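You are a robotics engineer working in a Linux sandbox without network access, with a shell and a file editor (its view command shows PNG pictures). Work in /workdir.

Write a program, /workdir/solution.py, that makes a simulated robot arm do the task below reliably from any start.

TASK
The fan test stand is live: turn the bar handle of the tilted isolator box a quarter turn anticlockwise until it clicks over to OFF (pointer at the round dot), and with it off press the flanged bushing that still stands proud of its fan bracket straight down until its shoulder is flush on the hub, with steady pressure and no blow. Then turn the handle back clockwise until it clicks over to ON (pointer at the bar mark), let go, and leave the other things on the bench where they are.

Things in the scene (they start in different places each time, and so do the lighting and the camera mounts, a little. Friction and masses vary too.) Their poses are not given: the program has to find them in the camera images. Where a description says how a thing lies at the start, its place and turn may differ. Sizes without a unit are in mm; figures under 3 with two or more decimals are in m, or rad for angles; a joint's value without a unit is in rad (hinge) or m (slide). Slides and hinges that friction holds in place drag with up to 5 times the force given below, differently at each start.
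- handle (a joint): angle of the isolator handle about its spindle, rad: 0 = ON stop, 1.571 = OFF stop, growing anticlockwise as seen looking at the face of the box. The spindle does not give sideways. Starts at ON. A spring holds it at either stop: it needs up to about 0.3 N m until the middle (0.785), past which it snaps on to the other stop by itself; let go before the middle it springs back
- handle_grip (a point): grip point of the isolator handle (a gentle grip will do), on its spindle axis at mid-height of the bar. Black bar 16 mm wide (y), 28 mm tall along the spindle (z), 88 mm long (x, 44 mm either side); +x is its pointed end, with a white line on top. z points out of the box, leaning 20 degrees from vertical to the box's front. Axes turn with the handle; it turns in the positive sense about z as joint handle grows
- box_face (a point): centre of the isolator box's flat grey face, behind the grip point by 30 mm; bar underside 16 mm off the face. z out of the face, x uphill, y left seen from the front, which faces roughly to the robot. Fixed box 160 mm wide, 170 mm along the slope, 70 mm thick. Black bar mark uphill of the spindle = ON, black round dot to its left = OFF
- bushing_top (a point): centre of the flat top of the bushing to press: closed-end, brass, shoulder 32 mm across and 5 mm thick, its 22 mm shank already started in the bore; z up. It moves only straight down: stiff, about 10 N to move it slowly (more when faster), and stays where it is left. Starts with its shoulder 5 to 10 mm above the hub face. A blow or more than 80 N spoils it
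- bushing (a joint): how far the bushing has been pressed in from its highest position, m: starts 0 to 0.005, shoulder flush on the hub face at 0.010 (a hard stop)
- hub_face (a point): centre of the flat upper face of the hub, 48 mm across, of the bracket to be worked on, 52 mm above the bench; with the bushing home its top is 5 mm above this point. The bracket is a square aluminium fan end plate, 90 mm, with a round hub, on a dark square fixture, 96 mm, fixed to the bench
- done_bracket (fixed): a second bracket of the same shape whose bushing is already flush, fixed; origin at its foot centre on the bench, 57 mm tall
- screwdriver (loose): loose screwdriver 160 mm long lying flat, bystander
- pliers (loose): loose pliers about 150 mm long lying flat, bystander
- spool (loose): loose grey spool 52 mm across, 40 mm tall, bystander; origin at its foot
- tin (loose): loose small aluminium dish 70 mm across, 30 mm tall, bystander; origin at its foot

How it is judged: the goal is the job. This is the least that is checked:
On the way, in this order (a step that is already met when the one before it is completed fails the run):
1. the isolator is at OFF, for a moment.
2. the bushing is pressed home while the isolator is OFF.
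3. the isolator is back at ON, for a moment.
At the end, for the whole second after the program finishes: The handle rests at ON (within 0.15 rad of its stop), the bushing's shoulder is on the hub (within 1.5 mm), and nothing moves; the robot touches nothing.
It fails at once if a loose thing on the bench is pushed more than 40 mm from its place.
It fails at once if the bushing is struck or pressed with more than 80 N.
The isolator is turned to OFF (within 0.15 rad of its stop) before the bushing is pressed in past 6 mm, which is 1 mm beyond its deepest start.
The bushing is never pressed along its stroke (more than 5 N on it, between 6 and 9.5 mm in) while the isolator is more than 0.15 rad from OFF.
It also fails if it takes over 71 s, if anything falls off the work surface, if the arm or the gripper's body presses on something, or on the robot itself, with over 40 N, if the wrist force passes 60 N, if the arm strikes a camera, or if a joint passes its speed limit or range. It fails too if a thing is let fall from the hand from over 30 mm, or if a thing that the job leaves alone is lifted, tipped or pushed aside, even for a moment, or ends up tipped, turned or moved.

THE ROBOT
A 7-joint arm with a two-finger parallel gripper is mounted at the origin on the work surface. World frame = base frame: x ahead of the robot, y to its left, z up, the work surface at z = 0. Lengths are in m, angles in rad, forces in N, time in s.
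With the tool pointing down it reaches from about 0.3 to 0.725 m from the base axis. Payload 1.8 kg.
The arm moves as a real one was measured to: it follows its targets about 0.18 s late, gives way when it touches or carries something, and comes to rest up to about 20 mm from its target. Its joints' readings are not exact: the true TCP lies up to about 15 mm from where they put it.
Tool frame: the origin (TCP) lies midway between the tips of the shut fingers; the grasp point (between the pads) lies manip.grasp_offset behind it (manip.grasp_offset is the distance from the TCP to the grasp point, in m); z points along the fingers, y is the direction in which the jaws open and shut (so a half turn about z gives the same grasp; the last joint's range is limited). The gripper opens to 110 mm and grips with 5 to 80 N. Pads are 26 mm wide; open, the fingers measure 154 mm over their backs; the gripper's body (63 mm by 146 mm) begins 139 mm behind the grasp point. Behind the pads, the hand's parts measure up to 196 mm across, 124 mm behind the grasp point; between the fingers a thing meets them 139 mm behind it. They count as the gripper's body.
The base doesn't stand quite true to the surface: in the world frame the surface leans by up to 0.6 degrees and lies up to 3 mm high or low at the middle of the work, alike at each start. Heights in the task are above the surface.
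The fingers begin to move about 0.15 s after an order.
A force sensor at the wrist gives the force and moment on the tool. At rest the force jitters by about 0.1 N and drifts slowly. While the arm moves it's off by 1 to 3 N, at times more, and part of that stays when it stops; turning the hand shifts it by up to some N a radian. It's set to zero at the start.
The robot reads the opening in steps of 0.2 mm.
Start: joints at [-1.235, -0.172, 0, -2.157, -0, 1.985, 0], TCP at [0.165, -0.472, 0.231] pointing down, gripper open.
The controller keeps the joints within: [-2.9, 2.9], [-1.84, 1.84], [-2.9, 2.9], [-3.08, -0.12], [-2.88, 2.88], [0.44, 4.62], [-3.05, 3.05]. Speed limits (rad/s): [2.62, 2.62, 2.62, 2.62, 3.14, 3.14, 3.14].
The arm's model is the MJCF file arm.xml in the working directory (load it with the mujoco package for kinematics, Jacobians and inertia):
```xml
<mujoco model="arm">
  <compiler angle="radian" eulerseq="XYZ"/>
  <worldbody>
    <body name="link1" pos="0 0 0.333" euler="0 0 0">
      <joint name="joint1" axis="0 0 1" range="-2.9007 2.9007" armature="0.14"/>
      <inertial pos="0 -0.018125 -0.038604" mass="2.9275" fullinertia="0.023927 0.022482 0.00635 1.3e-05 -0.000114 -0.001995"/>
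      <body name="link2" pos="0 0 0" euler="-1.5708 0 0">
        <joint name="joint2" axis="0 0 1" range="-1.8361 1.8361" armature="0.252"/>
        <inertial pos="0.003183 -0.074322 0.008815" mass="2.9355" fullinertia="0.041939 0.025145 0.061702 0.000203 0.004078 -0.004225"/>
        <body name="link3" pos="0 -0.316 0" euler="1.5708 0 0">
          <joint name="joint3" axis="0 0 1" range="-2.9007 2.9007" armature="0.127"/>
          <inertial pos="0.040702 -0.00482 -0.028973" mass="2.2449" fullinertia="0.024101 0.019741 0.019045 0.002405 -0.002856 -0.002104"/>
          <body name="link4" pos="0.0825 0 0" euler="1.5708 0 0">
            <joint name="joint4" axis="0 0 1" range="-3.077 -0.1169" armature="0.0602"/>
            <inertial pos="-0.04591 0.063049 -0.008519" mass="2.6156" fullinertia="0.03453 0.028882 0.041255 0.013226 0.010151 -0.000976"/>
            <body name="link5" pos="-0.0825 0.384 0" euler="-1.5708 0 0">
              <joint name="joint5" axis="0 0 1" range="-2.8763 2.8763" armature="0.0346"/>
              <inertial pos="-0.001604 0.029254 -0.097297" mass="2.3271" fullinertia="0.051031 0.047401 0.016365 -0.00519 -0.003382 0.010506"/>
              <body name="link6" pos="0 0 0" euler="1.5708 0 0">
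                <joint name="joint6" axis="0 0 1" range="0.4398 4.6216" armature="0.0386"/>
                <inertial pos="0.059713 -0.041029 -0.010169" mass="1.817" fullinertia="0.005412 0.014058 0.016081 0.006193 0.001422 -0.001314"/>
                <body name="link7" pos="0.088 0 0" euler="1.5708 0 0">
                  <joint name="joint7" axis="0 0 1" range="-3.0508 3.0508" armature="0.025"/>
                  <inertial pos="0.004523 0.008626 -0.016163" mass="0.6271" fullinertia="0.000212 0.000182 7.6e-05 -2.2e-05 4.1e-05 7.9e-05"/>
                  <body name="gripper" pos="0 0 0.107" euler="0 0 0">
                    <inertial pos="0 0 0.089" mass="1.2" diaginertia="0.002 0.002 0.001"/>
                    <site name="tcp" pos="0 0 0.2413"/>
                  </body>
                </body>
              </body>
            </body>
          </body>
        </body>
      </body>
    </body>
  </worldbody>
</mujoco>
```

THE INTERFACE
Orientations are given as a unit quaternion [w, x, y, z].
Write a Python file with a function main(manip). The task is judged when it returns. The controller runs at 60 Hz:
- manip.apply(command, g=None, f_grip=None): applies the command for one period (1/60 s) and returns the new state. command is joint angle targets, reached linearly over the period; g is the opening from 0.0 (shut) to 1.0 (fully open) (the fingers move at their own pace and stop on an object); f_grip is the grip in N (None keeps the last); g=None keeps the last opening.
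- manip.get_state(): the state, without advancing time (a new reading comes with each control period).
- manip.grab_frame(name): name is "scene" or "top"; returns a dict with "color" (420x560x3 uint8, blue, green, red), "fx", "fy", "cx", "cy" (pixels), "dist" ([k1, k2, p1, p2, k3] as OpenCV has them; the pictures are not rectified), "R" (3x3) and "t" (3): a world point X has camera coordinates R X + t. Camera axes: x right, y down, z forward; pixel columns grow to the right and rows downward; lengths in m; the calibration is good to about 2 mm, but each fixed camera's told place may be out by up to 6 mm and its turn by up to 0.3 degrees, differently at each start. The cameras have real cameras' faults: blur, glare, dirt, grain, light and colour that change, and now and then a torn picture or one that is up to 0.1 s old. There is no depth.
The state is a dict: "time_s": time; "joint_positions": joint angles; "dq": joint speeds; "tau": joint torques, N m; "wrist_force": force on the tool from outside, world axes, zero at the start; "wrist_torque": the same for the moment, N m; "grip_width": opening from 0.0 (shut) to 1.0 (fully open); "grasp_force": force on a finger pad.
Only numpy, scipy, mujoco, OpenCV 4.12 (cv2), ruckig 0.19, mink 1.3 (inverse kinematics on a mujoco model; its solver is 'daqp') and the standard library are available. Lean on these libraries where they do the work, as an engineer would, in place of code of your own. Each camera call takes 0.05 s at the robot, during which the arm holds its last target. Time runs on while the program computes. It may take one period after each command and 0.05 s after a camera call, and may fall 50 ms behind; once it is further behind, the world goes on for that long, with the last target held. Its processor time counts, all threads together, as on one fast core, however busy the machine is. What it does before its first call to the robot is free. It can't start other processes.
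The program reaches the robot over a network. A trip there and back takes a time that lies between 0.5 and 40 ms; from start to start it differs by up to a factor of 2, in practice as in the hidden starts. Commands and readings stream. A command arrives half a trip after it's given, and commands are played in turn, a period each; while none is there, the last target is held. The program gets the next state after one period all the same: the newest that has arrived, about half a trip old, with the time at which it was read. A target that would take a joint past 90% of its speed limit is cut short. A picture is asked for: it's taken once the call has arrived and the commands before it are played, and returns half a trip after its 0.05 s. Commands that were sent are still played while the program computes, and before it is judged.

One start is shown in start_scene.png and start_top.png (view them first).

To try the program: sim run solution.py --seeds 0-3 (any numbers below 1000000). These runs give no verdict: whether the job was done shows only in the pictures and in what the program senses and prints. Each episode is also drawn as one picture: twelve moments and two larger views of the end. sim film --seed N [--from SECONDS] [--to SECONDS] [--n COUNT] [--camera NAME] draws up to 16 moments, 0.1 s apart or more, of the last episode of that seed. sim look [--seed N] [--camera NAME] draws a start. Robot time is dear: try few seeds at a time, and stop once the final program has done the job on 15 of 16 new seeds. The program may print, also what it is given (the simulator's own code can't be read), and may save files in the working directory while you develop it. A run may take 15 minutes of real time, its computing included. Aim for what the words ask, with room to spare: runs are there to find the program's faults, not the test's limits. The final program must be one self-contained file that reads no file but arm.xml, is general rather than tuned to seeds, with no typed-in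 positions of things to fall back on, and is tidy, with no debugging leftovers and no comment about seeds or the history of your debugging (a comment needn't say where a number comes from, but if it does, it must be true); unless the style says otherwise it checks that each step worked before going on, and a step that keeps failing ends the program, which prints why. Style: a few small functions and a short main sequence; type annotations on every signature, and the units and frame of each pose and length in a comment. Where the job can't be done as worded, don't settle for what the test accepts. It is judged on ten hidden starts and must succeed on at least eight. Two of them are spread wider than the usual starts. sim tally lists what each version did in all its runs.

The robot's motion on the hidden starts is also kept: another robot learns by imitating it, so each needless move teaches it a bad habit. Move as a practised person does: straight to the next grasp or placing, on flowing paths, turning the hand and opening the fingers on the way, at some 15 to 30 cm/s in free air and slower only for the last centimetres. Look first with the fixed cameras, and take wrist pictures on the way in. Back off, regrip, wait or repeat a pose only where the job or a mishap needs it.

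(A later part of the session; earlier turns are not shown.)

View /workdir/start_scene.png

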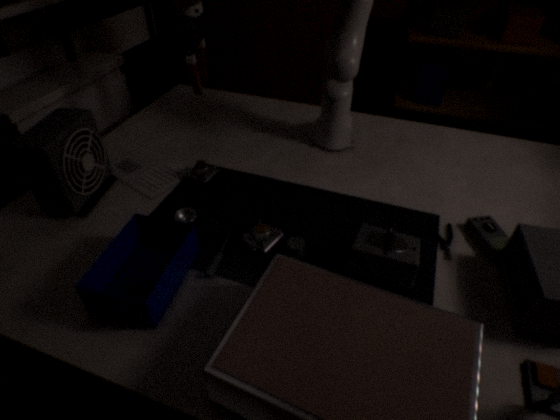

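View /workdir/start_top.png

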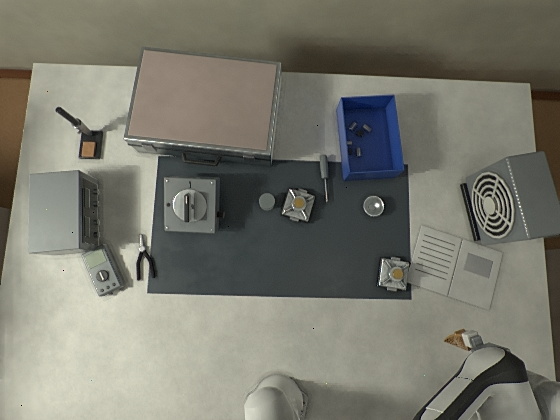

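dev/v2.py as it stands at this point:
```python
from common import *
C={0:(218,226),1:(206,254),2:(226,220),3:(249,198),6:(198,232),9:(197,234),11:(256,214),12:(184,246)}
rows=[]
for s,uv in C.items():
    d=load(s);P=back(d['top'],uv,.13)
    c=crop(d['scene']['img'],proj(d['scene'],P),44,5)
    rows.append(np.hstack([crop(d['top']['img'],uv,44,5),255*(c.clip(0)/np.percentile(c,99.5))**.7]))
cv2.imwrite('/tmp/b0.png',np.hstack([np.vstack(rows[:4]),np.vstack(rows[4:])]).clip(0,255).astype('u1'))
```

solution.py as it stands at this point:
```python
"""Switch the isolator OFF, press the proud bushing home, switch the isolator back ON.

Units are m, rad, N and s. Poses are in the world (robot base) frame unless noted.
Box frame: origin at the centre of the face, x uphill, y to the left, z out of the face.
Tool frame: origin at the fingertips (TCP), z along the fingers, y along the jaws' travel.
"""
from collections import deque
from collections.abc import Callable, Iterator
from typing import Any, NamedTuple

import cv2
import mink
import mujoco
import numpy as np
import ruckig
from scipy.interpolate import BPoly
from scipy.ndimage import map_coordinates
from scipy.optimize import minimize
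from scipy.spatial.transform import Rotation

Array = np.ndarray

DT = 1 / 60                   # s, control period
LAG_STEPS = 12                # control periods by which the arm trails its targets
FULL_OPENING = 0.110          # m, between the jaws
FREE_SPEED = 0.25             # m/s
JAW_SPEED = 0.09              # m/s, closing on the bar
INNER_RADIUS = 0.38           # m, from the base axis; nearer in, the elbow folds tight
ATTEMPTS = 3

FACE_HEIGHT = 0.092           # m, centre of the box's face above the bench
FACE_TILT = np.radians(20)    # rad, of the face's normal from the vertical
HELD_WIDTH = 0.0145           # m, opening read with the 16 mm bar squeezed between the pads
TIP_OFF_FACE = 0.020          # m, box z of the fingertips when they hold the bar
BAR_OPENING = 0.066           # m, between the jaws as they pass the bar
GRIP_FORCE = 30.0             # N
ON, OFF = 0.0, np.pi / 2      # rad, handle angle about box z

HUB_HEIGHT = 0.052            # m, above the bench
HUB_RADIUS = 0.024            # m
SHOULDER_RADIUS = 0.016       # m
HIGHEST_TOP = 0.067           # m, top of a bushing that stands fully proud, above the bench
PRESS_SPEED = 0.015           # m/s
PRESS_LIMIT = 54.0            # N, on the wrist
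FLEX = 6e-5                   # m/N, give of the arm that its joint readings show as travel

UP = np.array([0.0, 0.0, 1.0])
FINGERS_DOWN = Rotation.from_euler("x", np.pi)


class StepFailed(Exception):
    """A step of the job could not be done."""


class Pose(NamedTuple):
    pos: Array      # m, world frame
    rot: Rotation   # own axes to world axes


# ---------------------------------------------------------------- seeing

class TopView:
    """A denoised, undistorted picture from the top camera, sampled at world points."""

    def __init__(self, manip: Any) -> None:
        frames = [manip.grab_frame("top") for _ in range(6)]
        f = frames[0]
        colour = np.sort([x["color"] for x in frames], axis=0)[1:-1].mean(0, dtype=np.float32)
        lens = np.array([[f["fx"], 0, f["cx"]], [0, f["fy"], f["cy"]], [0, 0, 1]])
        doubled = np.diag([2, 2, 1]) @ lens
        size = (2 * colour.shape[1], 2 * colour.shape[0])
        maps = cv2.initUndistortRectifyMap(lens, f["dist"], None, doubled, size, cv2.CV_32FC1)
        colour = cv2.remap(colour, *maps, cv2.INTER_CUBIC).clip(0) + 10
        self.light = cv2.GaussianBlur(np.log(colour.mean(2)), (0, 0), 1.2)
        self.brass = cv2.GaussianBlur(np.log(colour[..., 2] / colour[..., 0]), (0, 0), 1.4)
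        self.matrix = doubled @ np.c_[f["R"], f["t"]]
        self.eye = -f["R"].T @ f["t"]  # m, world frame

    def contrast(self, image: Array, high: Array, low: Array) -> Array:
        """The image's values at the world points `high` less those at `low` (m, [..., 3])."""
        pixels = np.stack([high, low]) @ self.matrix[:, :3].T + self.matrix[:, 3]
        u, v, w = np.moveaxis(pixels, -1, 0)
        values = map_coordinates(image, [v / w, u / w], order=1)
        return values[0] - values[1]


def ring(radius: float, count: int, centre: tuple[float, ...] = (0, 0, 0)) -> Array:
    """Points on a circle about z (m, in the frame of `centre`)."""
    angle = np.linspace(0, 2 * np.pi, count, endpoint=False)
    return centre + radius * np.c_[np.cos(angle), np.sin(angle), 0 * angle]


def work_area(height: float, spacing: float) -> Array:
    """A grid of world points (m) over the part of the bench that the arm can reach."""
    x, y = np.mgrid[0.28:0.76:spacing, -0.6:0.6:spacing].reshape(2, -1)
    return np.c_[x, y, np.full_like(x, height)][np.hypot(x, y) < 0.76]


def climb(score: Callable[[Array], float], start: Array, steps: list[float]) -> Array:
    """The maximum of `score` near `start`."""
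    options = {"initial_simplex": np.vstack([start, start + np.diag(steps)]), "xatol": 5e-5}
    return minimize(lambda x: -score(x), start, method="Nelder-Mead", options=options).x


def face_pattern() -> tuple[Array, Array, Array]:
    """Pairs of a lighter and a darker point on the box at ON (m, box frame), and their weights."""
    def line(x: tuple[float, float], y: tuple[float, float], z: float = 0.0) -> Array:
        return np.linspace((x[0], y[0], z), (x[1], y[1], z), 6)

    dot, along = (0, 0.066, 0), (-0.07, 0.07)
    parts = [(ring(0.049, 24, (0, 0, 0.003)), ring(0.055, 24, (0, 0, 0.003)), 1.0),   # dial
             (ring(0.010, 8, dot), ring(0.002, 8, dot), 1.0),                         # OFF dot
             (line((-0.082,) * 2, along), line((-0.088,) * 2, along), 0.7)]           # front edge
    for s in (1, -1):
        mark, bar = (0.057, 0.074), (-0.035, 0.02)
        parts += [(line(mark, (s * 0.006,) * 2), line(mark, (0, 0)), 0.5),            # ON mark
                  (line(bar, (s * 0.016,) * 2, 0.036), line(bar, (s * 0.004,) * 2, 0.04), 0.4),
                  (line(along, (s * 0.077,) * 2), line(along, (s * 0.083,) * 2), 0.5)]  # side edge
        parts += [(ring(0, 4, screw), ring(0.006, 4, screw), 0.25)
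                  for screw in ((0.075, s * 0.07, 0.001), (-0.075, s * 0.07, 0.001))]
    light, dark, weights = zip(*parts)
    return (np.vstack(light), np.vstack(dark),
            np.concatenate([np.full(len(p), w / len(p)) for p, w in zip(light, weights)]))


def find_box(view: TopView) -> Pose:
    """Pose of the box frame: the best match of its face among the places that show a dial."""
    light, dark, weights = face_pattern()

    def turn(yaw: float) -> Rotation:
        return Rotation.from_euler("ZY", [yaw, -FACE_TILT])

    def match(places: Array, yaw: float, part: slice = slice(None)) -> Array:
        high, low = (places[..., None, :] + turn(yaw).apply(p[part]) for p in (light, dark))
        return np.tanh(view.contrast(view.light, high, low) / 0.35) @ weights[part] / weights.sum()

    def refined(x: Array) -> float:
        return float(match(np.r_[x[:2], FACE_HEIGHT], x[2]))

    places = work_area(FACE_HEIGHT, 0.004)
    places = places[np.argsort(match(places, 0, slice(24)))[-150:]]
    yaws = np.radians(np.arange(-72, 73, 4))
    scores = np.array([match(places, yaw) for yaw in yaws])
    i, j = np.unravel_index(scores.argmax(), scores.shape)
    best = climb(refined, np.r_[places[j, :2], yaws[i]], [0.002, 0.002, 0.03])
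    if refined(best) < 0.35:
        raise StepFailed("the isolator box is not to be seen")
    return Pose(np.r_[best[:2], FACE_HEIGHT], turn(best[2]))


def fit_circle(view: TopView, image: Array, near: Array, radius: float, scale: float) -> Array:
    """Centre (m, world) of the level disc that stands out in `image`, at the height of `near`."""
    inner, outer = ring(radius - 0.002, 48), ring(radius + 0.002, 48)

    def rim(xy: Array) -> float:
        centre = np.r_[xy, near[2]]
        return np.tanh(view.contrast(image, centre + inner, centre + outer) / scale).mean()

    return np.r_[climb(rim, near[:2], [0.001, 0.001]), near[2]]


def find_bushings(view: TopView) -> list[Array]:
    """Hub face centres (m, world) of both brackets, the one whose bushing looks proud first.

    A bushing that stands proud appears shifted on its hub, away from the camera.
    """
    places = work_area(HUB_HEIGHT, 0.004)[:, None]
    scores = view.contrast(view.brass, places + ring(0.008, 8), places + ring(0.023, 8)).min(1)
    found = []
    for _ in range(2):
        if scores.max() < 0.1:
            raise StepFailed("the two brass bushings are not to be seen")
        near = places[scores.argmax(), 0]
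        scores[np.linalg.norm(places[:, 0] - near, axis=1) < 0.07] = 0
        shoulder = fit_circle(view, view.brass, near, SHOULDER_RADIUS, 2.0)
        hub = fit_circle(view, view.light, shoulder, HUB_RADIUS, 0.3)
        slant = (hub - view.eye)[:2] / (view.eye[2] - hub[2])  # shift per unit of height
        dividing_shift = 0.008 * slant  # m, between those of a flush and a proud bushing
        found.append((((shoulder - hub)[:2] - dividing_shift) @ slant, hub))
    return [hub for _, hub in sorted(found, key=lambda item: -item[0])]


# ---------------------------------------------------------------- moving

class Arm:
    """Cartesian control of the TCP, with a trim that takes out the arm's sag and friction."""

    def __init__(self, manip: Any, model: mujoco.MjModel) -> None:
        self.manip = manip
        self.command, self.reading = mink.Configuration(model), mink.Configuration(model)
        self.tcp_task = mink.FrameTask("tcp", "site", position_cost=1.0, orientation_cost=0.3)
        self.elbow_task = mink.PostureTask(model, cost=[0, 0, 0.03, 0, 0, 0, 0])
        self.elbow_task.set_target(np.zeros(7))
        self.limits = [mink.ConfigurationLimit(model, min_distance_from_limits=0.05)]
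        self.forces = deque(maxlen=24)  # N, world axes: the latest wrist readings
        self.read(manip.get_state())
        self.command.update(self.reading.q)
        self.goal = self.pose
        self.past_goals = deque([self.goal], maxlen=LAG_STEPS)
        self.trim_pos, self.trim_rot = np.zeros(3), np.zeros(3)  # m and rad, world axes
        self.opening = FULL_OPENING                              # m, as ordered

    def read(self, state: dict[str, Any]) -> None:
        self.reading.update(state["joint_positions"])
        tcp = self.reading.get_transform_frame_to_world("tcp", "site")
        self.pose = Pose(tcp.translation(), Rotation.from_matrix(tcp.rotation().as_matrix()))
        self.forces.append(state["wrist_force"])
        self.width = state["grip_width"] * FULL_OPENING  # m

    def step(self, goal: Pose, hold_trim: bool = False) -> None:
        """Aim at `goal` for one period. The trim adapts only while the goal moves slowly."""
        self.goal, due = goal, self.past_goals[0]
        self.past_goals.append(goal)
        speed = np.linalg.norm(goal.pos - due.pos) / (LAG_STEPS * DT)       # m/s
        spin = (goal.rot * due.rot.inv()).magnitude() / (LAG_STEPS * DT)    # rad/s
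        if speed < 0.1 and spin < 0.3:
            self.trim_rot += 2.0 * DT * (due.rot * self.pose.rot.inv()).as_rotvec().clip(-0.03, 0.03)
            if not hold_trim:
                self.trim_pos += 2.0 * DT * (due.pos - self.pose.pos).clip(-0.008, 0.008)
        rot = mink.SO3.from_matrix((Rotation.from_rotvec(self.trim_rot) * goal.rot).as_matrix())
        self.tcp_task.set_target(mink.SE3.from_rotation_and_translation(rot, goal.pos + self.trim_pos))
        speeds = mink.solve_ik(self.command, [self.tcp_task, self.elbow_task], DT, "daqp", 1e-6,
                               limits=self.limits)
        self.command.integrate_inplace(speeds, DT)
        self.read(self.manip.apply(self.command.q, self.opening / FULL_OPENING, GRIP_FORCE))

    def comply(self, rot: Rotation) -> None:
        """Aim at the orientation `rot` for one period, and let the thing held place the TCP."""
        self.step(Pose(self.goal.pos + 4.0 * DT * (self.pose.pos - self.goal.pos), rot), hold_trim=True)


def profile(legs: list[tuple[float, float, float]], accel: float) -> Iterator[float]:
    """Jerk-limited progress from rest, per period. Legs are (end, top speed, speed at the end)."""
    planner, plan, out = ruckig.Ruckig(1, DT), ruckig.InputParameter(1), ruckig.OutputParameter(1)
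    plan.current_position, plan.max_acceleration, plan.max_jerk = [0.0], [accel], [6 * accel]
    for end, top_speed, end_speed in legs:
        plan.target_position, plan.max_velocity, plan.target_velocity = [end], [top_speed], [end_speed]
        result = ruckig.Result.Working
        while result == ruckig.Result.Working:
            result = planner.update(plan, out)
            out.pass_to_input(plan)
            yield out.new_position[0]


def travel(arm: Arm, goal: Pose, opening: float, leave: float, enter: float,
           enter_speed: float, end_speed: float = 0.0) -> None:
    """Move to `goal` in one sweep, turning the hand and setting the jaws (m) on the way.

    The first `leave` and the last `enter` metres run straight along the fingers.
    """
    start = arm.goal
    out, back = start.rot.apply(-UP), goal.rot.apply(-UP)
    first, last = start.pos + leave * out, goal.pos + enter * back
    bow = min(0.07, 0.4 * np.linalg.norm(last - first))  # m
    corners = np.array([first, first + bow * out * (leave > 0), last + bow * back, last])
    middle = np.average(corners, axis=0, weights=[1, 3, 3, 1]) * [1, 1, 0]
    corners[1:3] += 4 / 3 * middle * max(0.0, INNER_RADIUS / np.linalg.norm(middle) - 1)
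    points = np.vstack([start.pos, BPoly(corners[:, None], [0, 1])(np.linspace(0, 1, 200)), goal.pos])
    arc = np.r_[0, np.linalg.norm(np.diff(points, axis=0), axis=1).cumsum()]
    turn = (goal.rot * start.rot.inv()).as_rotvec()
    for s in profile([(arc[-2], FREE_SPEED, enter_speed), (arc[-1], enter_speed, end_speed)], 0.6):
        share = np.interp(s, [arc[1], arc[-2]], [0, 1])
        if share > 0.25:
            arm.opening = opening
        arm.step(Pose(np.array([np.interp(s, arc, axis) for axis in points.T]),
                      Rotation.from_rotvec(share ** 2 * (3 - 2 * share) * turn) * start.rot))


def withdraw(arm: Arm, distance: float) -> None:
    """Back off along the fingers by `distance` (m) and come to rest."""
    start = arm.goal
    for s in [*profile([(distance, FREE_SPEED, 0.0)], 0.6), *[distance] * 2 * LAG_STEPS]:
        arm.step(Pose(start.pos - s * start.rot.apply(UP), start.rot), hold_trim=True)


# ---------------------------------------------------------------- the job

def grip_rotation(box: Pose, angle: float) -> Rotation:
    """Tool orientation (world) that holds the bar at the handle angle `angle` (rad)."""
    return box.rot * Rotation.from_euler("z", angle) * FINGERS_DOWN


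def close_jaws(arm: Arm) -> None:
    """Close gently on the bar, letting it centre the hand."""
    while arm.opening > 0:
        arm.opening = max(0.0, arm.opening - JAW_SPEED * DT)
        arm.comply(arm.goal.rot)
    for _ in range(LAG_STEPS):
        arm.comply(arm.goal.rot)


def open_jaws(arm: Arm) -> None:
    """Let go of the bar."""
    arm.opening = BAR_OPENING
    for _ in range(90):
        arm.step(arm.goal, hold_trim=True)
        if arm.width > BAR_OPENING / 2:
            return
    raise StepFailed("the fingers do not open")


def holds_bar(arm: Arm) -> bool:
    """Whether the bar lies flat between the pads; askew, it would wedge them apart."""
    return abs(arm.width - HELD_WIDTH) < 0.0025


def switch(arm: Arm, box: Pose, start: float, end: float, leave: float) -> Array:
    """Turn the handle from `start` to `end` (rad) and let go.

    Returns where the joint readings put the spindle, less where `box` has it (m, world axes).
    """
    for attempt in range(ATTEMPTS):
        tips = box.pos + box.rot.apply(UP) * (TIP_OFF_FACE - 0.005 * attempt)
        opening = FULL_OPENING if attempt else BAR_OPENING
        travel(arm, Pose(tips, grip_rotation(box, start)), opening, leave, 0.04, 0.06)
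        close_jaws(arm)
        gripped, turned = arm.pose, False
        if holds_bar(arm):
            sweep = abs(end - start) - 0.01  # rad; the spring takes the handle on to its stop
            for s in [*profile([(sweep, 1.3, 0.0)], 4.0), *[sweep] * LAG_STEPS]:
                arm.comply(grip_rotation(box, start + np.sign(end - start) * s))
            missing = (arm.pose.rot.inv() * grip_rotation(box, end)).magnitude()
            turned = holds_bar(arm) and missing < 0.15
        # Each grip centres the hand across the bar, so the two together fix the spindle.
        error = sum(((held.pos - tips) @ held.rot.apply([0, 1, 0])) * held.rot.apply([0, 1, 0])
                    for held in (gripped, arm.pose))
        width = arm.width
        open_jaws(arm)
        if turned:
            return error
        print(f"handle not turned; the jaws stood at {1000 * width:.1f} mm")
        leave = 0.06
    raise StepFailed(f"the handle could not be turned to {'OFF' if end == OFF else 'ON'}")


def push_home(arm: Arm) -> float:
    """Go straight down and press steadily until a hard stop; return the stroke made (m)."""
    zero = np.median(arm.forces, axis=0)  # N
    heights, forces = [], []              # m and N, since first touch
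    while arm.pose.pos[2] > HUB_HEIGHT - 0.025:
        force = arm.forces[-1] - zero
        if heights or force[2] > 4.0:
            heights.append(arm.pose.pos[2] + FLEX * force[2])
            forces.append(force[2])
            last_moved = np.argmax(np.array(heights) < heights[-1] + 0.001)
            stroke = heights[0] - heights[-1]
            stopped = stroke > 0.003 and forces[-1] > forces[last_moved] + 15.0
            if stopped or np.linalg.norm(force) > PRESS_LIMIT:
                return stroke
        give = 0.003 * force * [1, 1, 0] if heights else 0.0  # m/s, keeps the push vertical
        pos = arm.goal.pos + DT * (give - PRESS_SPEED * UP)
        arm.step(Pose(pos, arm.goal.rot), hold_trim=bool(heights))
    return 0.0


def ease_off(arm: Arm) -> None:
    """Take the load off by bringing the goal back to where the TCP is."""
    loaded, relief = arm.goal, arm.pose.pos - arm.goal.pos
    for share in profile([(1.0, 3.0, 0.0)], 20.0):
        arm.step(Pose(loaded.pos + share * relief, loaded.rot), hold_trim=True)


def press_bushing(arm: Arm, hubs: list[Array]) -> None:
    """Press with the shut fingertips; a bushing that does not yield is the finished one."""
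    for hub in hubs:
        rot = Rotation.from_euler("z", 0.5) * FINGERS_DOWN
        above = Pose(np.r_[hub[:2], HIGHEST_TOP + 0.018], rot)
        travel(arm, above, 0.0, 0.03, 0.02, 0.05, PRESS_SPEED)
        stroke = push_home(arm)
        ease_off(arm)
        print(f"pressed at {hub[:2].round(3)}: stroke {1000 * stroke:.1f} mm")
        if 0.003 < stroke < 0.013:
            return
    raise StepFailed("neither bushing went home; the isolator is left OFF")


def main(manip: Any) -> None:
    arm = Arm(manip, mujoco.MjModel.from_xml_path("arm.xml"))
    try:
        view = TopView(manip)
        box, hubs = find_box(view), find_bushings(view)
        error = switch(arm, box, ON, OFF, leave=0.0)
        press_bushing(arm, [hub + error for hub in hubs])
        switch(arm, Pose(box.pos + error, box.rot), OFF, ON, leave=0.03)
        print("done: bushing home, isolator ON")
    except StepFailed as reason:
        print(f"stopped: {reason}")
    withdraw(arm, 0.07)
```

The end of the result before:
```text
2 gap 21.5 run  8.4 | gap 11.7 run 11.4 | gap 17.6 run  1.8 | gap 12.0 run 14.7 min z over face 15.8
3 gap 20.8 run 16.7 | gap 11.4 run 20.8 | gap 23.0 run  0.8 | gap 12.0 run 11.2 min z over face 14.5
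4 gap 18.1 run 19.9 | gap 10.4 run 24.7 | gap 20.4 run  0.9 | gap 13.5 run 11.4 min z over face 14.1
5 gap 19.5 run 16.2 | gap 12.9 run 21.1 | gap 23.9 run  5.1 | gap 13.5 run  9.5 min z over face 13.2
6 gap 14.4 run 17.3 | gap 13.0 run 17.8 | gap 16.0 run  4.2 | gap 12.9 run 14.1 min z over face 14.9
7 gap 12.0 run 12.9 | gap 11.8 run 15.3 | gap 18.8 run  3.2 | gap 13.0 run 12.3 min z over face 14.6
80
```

```bash
cd /workdir; cat > dev/tl.py <<'E'
import sys,glob,pickle;sys.path.insert(0,'/workdir')
import numpy as np,cv2,solution as S
from scipy.spatial.transform import Rotation as Rot
fs=[pickle.load(open(f'data/s{s}.pkl','rb'))['top'][0] for s in range(16)]
f0=dict(fs[0]);f0['R']=Rot.from_matrix([f['R'] for f in fs]).mean().as_matrix();f0['t']=-f0['R']@np.mean([-f['R'].T@f['t'] for f in fs],0)
class F:
    def __init__(s,im):s.im=im
    def grab_frame(s,n):return dict(f0,color=s.im)
T=[];light,dark,w=S.face_pattern();rows=[]
for fn in sorted(glob.glob('looks/*.png')):
    im=cv2.imread(fn);v=S.TopView(F(im))
    try:b=S.find_box(v);H=S.find_bushings(v)
    except S.StepFailed as e:print(fn,e);continue
    sc=np.tanh(v.contrast(v.light,b.pos+b.rot.apply(light),b.pos+b.rot.apply(dark))/.35)@w/w.sum()
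    pl=S.work_area(S.FACE_HEIGHT,.004);R=Rot.from_euler('y',-S.FACE_TILT)
    d=np.tanh(v.contrast(v.light,pl[:,None]+R.apply(light[:24]),pl[:,None]+R.apply(dark[:24]))/.35).mean(1);rank=(d>d[np.linalg.norm(pl-b.pos,axis=1)<.0035].max()).sum()
    pl=S.work_area(S.HUB_HEIGHT,.004)[:,None];c=v.contrast(v.brass,pl+S.ring(.008,8),pl+S.ring(.023,8)).min(1)
    near=[np.linalg.norm(pl[:,0]-h,axis=1)<.07 for h in H];hs=[]
    for h,n in zip(H,near):
        sh=S.fit_circle(v,v.brass,pl[n][c[n].argmax(),0],.016,2.);sl=(h-v.eye)[:2]/(v.eye[2]-h[2]);hs+=[(sh-h)[:2]@sl/(sl@sl)*1e3,np.linalg.norm(sl)]
    marg=(hs[0]-8)*hs[1]**2-(hs[2]-8)*hs[3]**2
    rows.append([int(fn[6:9]),sc,rank,min(c[n].max() for n in near),c[~near[0]&~near[1]].max(),*hs,marg,*b.pos[:2],b.rot.as_euler('ZYX')[0],*H[0][:2]])
    px=lambda P:tuple(((v.matrix@np.r_[P,1])[:2]/(v.matrix@np.r_[P,1])[2]/2).round().astype(int).tolist())
    for p in [(.085,.08,0),(-.085,.08,0),(.085,-.08,0),(-.085,-.08,0)]:cv2.circle(im,px(b.pos+b.rot.apply(p)),2,(0,255,0),-1)
    cv2.circle(im,px(H[0]),12,(0,0,255));cv2.circle(im,px(H[1]),12,(255,0,0));T.append(cv2.resize(im[150:310,130:460],(220,107),interpolation=3))
np.set_printoptions(precision=2,suppress=True,linewidth=200);r=np.array(rows)
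print('seed score rank brass other h0 v0 h1 v1 margin x y yaw hx hy');print(r.min(0));print(np.median(r,0));print(r.max(0));print(r[np.argsort(r[:,9])[:10]]);print(np.sort(r[:,2])[-6:])
T+=[0*T[0]]*(-len(T)%8);cv2.imwrite('/tmp/a.png',np.vstack([np.hstack(T[i:i+8]) for i in range(0,len(T),8)]))
E
python dev/tl.py
```

View /tmp/a.png

```text
looks/131.png the isolator box is not to be seen
looks/145.png the isolator box is not to be seen
looks/156.png the isolator box is not to be seen
seed score rank brass other h0 v0 h1 v1 margin x y yaw hx hy
[100.     0.46   0.     0.25   0.02  -6.07   0.04  -1.88   0.05   0.03   0.39   0.06  -0.5    0.35  -0.45]
[139.     0.75   0.     0.61   0.05  16.66   0.23   4.47   0.22   0.79   0.51   0.21   0.08   0.5   -0.24]
[179.     0.87 131.     0.69   0.23  41.87   0.4   24.09   0.4    2.41   0.62   0.36   0.71   0.62   0.02]
[[139.     0.68   3.     0.43   0.07   8.9    0.25  11.38   0.09   0.03   0.43   0.3   -0.4    0.59  -0.21]
 [116.     0.64   0.     0.39   0.04   8.19   0.21   3.81   0.08   0.04   0.57   0.24   0.08   0.5   -0.21]
 [134.     0.78   0.     0.59   0.08   6.08   0.14   5.47   0.22   0.08   0.59   0.23   0.58   0.56   0.02]
 [162.     0.72   0.     0.64   0.06   9.07   0.14   6.35   0.19   0.08   0.47   0.19   0.31   0.55  -0.04]
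 [166.     0.73   0.     0.62   0.22   7.56   0.16   5.51   0.27   0.17   0.51   0.23  -0.37   0.57  -0.06]
 [127.     0.75   0.     0.56   0.03  -6.07   0.06   3.94   0.25   0.2    0.47   0.19   0.11   0.45  -0.  ]
 [174.     0.68   0.     0.61   0.04  30.74   0.04   5.21   0.24   0.2    0.56   0.32   0.21   0.41  -0.03]
 [117.     0.79  23.     0.68   0.08   7.36   0.22   2.82   0.24   0.27   0.46   0.06   0.21   0.35  -0.24]
 [121.     0.76   0.     0.62   0.03  14.63   0.23  12.16   0.14   0.28   0.55   0.25   0.16   0.35  -0.26]
 [153.     0.61   1.     0.57   0.04  11.33   0.28   5.2    0.1    0.29   0.57   0.16   0.11   0.47  -0.31]]
[ 13.  15.  23.  33.  85. 131.]
```

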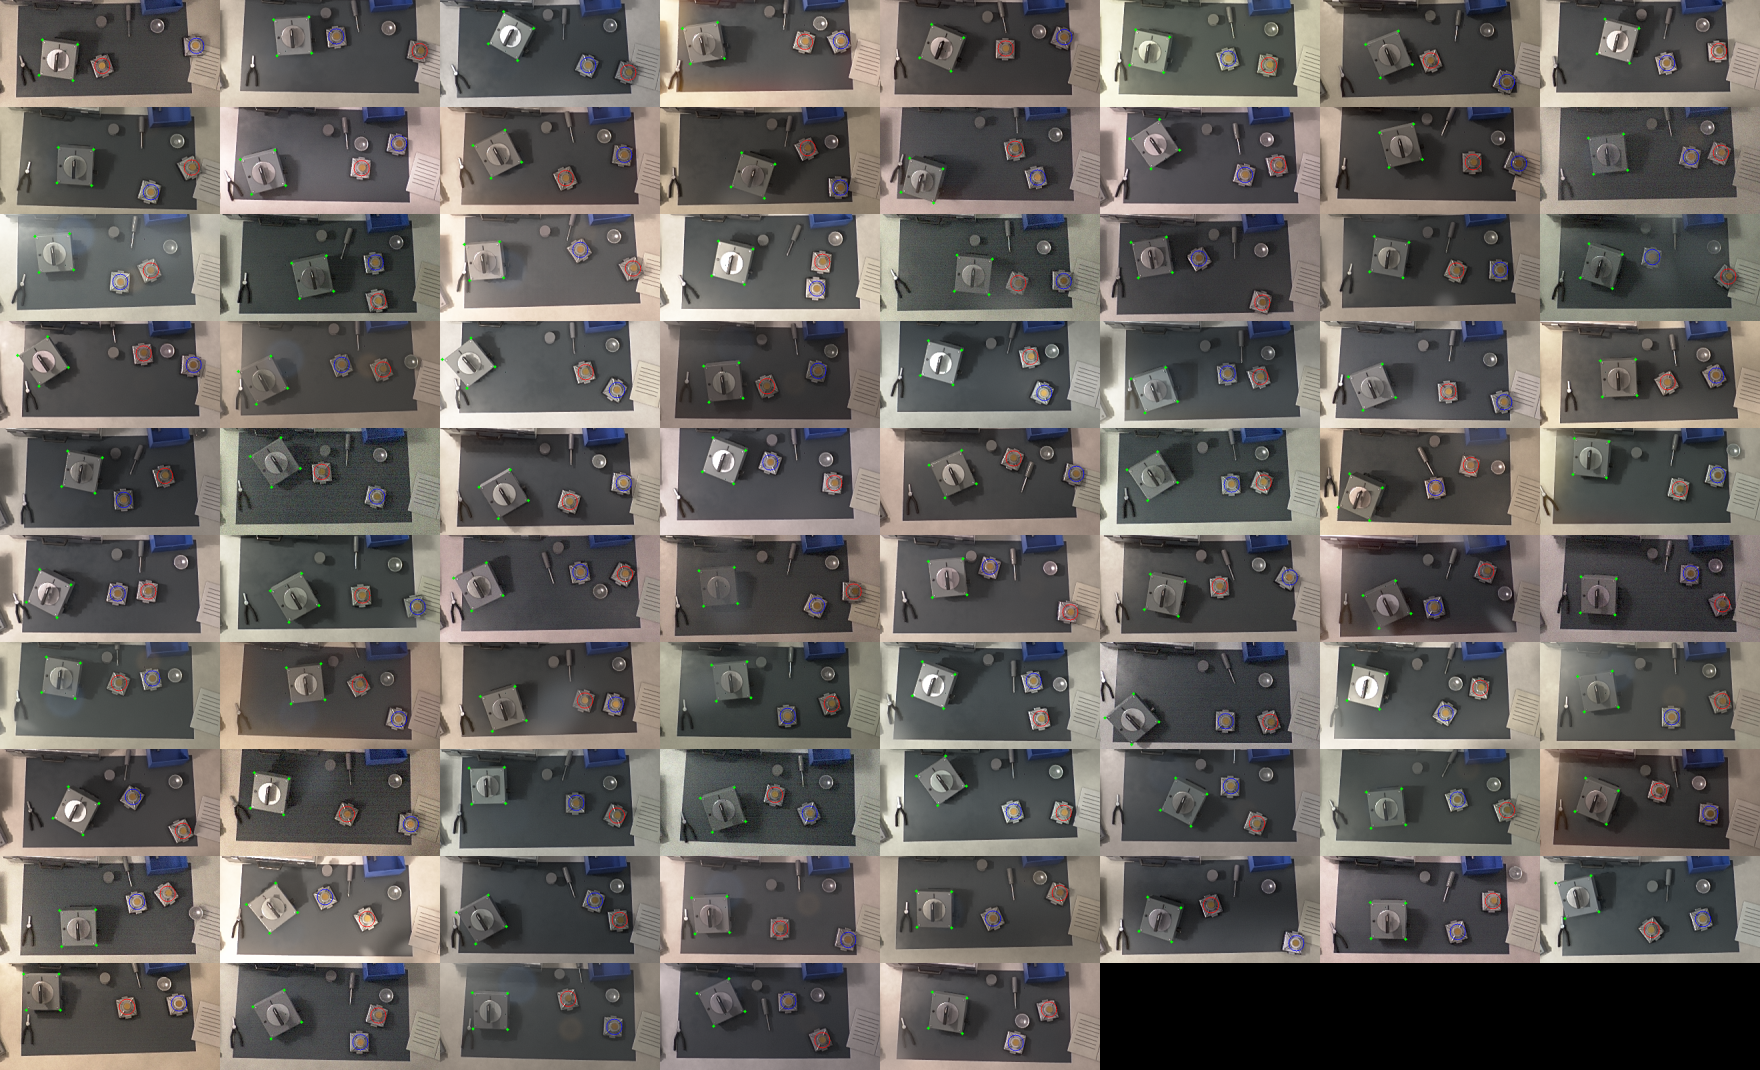

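```bash
cd /workdir; cat >> dev/tl.py <<'E'
print(r[np.argsort(-r[:,4])[:4]]);print(r[np.argsort(r[:,3])[:4]])
ss=[131,145,156,*r[np.argsort(-r[:,4])[:2],0].astype(int),int(r[r[:,3].argmin(),0]),139,116,134,127]
T=[cv2.putText(cv2.resize(cv2.imread(f'looks/{s}.png')[160:300,120:460],None,fx=2.6,fy=2.6,interpolation=3),str(s),(5,20),0,.7,(0,255,0)) for s in ss]
cv2.imwrite('/tmp/b0.png',np.vstack([np.hstack(T[i:i+2]) for i in range(0,10,2)]))
E
python dev/tl.py | tail -8
```

View /tmp/b0.png

```text
[[103.     0.72   6.     0.62   0.23  12.64   0.23   2.     0.35   0.97   0.55   0.29   0.17   0.57  -0.19]
 [166.     0.73   0.     0.62   0.22   7.56   0.16   5.51   0.27   0.17   0.51   0.23  -0.37   0.57  -0.06]
 [140.     0.75   0.     0.66   0.16  21.41   0.16   6.13   0.33   0.55   0.61   0.26  -0.1    0.47  -0.16]
 [148.     0.74   0.     0.63   0.14  31.34   0.31  20.1    0.05   2.18   0.43   0.18   0.43   0.59  -0.29]]
[[123.     0.69  33.     0.25   0.07  18.61   0.34   4.18   0.15   1.35   0.51   0.21  -0.31   0.47  -0.39]
 [120.     0.75   0.     0.32   0.06  22.55   0.14   5.93   0.32   0.52   0.47   0.06  -0.1    0.44  -0.15]
 [116.     0.64   0.     0.39   0.04   8.19   0.21   3.81   0.08   0.04   0.57   0.24   0.08   0.5   -0.21]
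 [139.     0.68   3.     0.43   0.07   8.9    0.25  11.38   0.09   0.03   0.43   0.3   -0.4    0.59  -0.21]]
```

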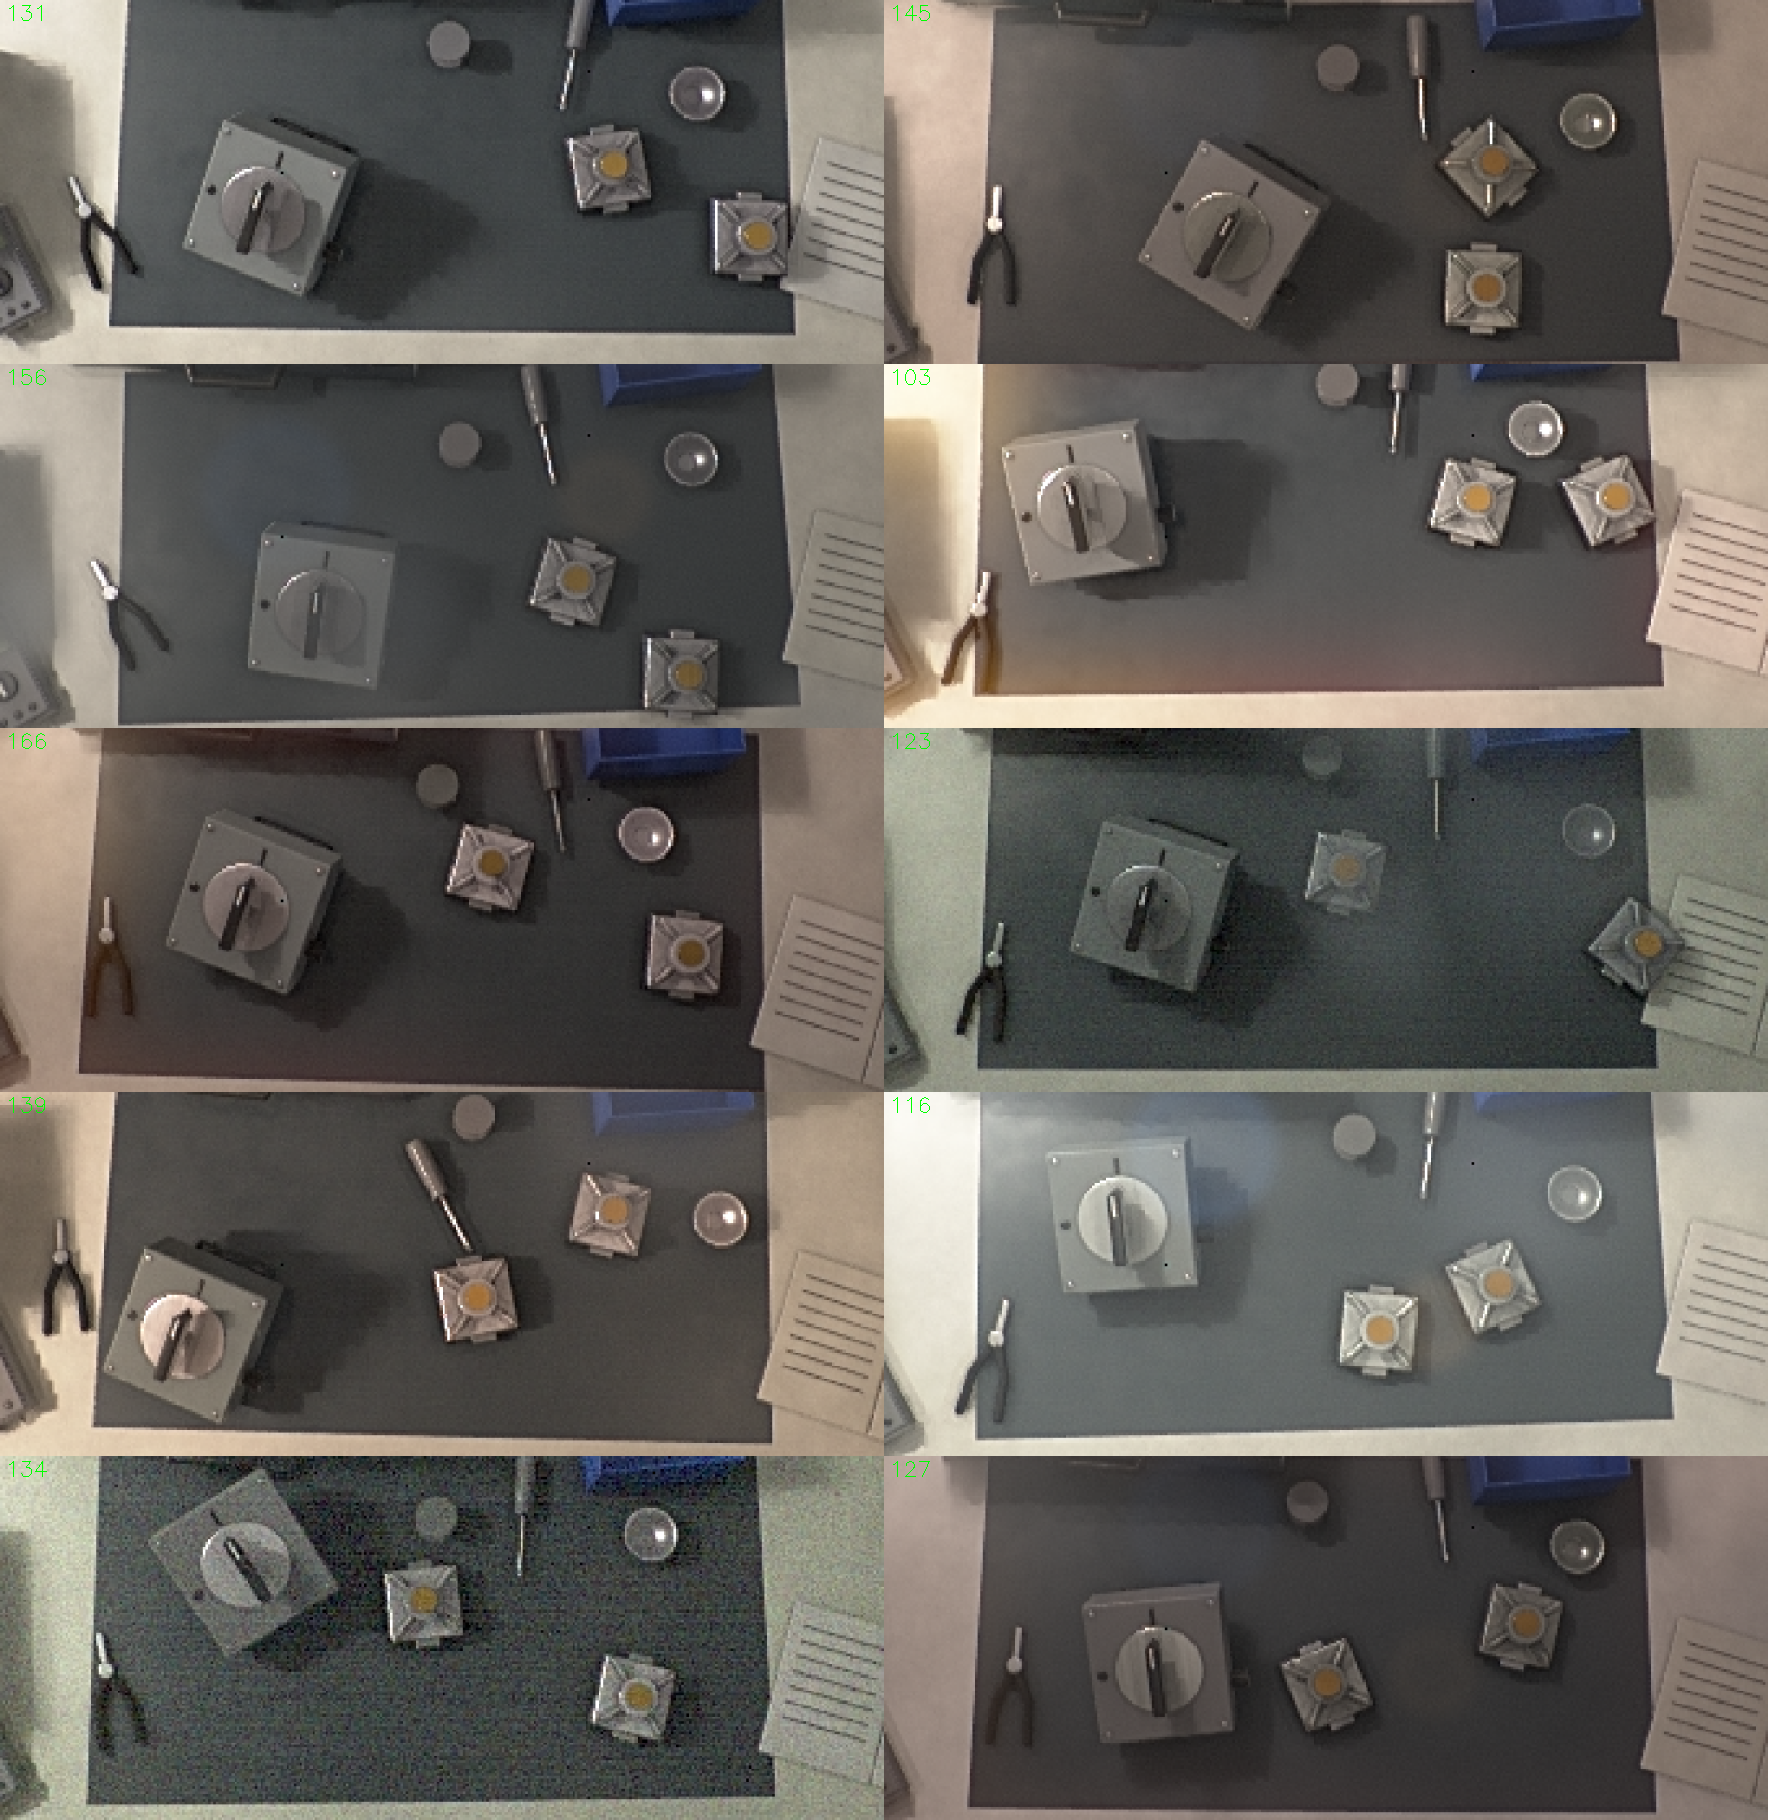

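```bash
cd /workdir; python - <<'E'
s=open('solution.py').read()
def rep(a,b):
    global s
    assert s.count(a)==1,a
    s=s.replace(a,b)
rep('''    def contrast(self, image: Array, high: Array, low: Array) -> Array:
        """The image's values at the world points `high` less those at `low` (m, [..., 3])."""
        pixels = np.stack([high, low]) @ self.matrix[:, :3].T + self.matrix[:, 3]
        u, v, w = np.moveaxis(pixels, -1, 0)
        values = map_coordinates(image, [v / w, u / w], order=1)
        return values[0] - values[1]
''','''    def sample(self, image: Array, points: Array) -> Array:
        """The image's values at world points (m, shape [..., 3])."""
        u, v, w = np.moveaxis(points @ self.matrix[:, :3].T + self.matrix[:, 3], -1, 0)
        return map_coordinates(image, [v / w, u / w], order=1)

    def contrast(self, image: Array, high: Array, low: Array) -> Array:
        """The image's values at the world points `high` less those at `low` (m)."""
        return self.sample(image, high) - self.sample(image, low)
''')
a=s.index("def work_area");b=s.index("def climb")
s=s[:a]+'''def work_area(height: float) -> Array:
    """A level grid of world points (m, shape [x, y, 3]) over the bench in front of the robot."""
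    x, y = np.mgrid[0.26:0.76:GRID, -0.56:0.56:GRID]
    return np.dstack([x, y, np.full_like(x, height)])


'''+s[b:]
rep("FACE_HEIGHT = 0.092 ","GRID = 0.004                  # m, spacing of the places searched in the picture\n\nFACE_HEIGHT = 0.092 ")
rep("ATTEMPTS = 3\n\n","ATTEMPTS = 3\n")
a=s.index("def find_box");b=s.index("def fit_circle")
s=s[:a]+'''def find_box(view: TopView) -> Pose:
    """Pose of the box frame: correlate the face's pattern over the bench, then refine."""
    light, dark, weights = face_pattern()
    grid = work_area(FACE_HEIGHT)
    bench = view.sample(view.light, grid)
    detail = np.tanh((bench - cv2.GaussianBlur(bench, (0, 0), 2.5)) / 0.1)

    def turn(yaw: float) -> Rotation:
        return Rotation.from_euler("ZY", [yaw, -FACE_TILT])

    def match(places: Array, yaw: float) -> Array:
        high, low = (places[..., None, :] + turn(yaw).apply(p) for p in (light, dark))
        return np.tanh(view.contrast(view.light, high, low) / 0.35) @ weights / weights.sum()

    def candidate(yaw: float) -> tuple[float, float, float, float]:
        """Score, x, y (m, world) and yaw (rad) of the best place for this yaw."""
        xy = turn(yaw).apply(np.vstack([light, dark]))[:, :2]
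        cells = (np.arange(-30, 32) - 0.5) * GRID
        kernel = np.histogram2d(*xy.T, bins=cells, weights=np.r_[weights, -weights])[0]
        response = cv2.filter2D(detail, -1, kernel).ravel()
        places = grid.reshape(-1, 3)[np.argpartition(response, -100)[-100:]]
        scores = match(places, yaw)
        return scores.max(), *places[scores.argmax(), :2], yaw

    def fit(x_y_yaw: Array) -> float:
        return float(match(np.r_[x_y_yaw[:2], FACE_HEIGHT], x_y_yaw[2]))

    coarse = max(candidate(yaw) for yaw in np.radians(np.arange(-72, 73, 4)))
    best = climb(fit, np.array(coarse[1:]), [0.002, 0.002, 0.03])
    if fit(best) < 0.3:
        raise StepFailed("the isolator box is not to be seen")
    return Pose(np.r_[best[:2], FACE_HEIGHT], turn(best[2]))


'''+s[b:]
rep('''    places = work_area(HUB_HEIGHT, 0.004)[:, None]
    scores = view.contrast(view.brass, places + ring(0.008, 8), places + ring(0.023, 8)).min(1)
''','''    places = work_area(HUB_HEIGHT).reshape(-1, 1, 3)
    inside, around = places + ring(0.008, 8), places + ring(0.023, 8)
    scores = view.contrast(view.brass, inside, around).min(1)
    darker = view.contrast(view.light, around, inside).mean(1)
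    scores -= (darker - 0.3).clip(0)  # dark things take on a brassy tint in warm glare
''')
open('solution.py','w').write(s)
E
cat > dev/tl.py <<'E'
import sys,glob,pickle,time;sys.path.insert(0,'/workdir')
import numpy as np,cv2,solution as S
from scipy.spatial.transform import Rotation as Rot
fs=[pickle.load(open(f'data/s{s}.pkl','rb'))['top'] for s in range(16)]
f0=dict(fs[0][0]);f0['R']=Rot.from_matrix([f[0]['R'] for f in fs]).mean().as_matrix();f0['t']=-f0['R']@np.mean([-f[0]['R'].T@f[0]['t'] for f in fs],0)
class F:
    def __init__(s,fr):s.it=iter(fr)
    def grab_frame(s,n):return next(s.it)
def views():
    for s,f in enumerate(fs):yield s,S.TopView(F(f))
    for fn in sorted(glob.glob('looks/*.png')):yield int(fn[6:9]),S.TopView(F([dict(f0,color=cv2.imread(fn))]*6))
np.set_printoptions(precision=2,suppress=True,linewidth=200)
if __name__=='__main__':
  light,dark,w=S.face_pattern();rows=[]
  for s,v in views():
    t=time.process_time()
    try:b=S.find_box(v);H=S.find_bushings(v)
    except S.StepFailed as e:print(s,e);continue
    t=time.process_time()-t
    sc=np.tanh(v.contrast(v.light,b.pos+b.rot.apply(light),b.pos+b.rot.apply(dark))/.35)@w/w.sum()
    pl=S.work_area(S.HUB_HEIGHT).reshape(-1,1,3);i,a=pl+S.ring(.008,8),pl+S.ring(.023,8);c=v.contrast(v.brass,i,a).min(1)-(v.contrast(v.light,a,i).mean(1)-.3).clip(0)
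    near=[np.linalg.norm(pl[:,0]-h,axis=1)<.07 for h in H]
    rows.append([s,sc,min(c[n].max() for n in near),c[~near[0]&~near[1]].max(),t,*b.pos[:2],b.rot.as_euler('ZYX')[0]])
  r=np.array(rows);print('seed score brass other t');print(r.min(0),np.median(r,0),r.max(0),sep='\n');print(r[np.argsort(r[:,1])[:5]]);print(r[np.argsort(r[:,2]-r[:,3])[:4]])
E
OMP_NUM_THREADS=1 python dev/tl.py
cat > dev/sw.py <<'E'
from tl import *
import itertools
V=[(s,v,S.find_bushings(v)) for s,v in views()]
def fit(v,img,near,r,dr,sc):
    i,o=S.ring(r-dr,48),S.ring(r+dr,48)
    return np.r_[S.climb(lambda xy:np.tanh(v.contrast(img,np.r_[xy,near[2]]+i,np.r_[xy,near[2]]+o)/sc).mean(),near[:2],[.001,.001]),near[2]]
SH=[[fit(v,v.brass,h,.016,.002,2) for h in H] for s,v,H in V]
for r,dr,sc in itertools.product([.023,.024,.025],[.0015,.0025],[.1,.3,1.]):
    o=[]
    for (s,v,H),sh in zip(V,SH):
        for p in sh:
            h=fit(v,v.light,p,r,dr,sc);sl=(h-v.eye)[:2]/(v.eye[2]-h[2]);n=np.linalg.norm(sl);o.append([(p-h)[:2]@sl/n*1e3,n])
    o=np.array(o).reshape(-1,2,2);P,Fl=o[:,0],o[:,1];cf=np.polyfit(Fl[:,1],Fl[:,0],1);cp=np.polyfit(P[:,1],P[:,0],1);sd=(Fl[:,0]-np.polyval(cf,Fl[:,1])).std()
    z=(o[...,0]-np.polyval(cf,o[...,1]))/sd
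    m=((z-3.)*np.minimum(o[...,1],.3)/.3)@[1,-1]
    print(r,dr,sc,'flush',cf,'sd %.2f'%sd,'proud',cp,'sd %.2f'%(P[:,0]-np.polyval(cp,P[:,1])).std(),np.sort(m)[:6],[V[i][0] for i in np.argsort(m)[:4]])
E
OMP_NUM_THREADS=1 PYTHONPATH=dev python dev/sw.py
```

```text
seed score brass other t
[ 0.    0.46  0.25  0.02  0.31  0.39  0.06 -0.55]
[131.5    0.74   0.61   0.05   0.37   0.51   0.21   0.03]
[179.     0.87   0.69   0.19   0.5    0.62   0.36   0.71]
[[144.     0.46   0.62   0.04   0.38   0.51   0.22   0.09]
 [158.     0.55   0.5    0.04   0.34   0.52   0.22   0.15]
 [156.     0.56   0.52   0.05   0.38   0.43   0.14  -0.15]
 [125.     0.56   0.45   0.02   0.35   0.48   0.29   0.47]
 [177.     0.57   0.46   0.02   0.37   0.53   0.26  -0.03]]
[[123.     0.69   0.25   0.07   0.34   0.51   0.21  -0.31]
 [120.     0.75   0.32   0.06   0.33   0.47   0.06  -0.1 ]
 [116.     0.64   0.39   0.04   0.32   0.57   0.24   0.08]
 [166.     0.73   0.54   0.19   0.39   0.51   0.23  -0.37]]
Traceback (most recent call last):
  File "/workdir/dev/sw.py", line 1, in <module>
    from tl import *
  File "/workdir/dev/tl.py", line 2, in <module>
    import numpy as np,cv2,solution as S
ModuleNotFoundError: No module named 'cv2'
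```

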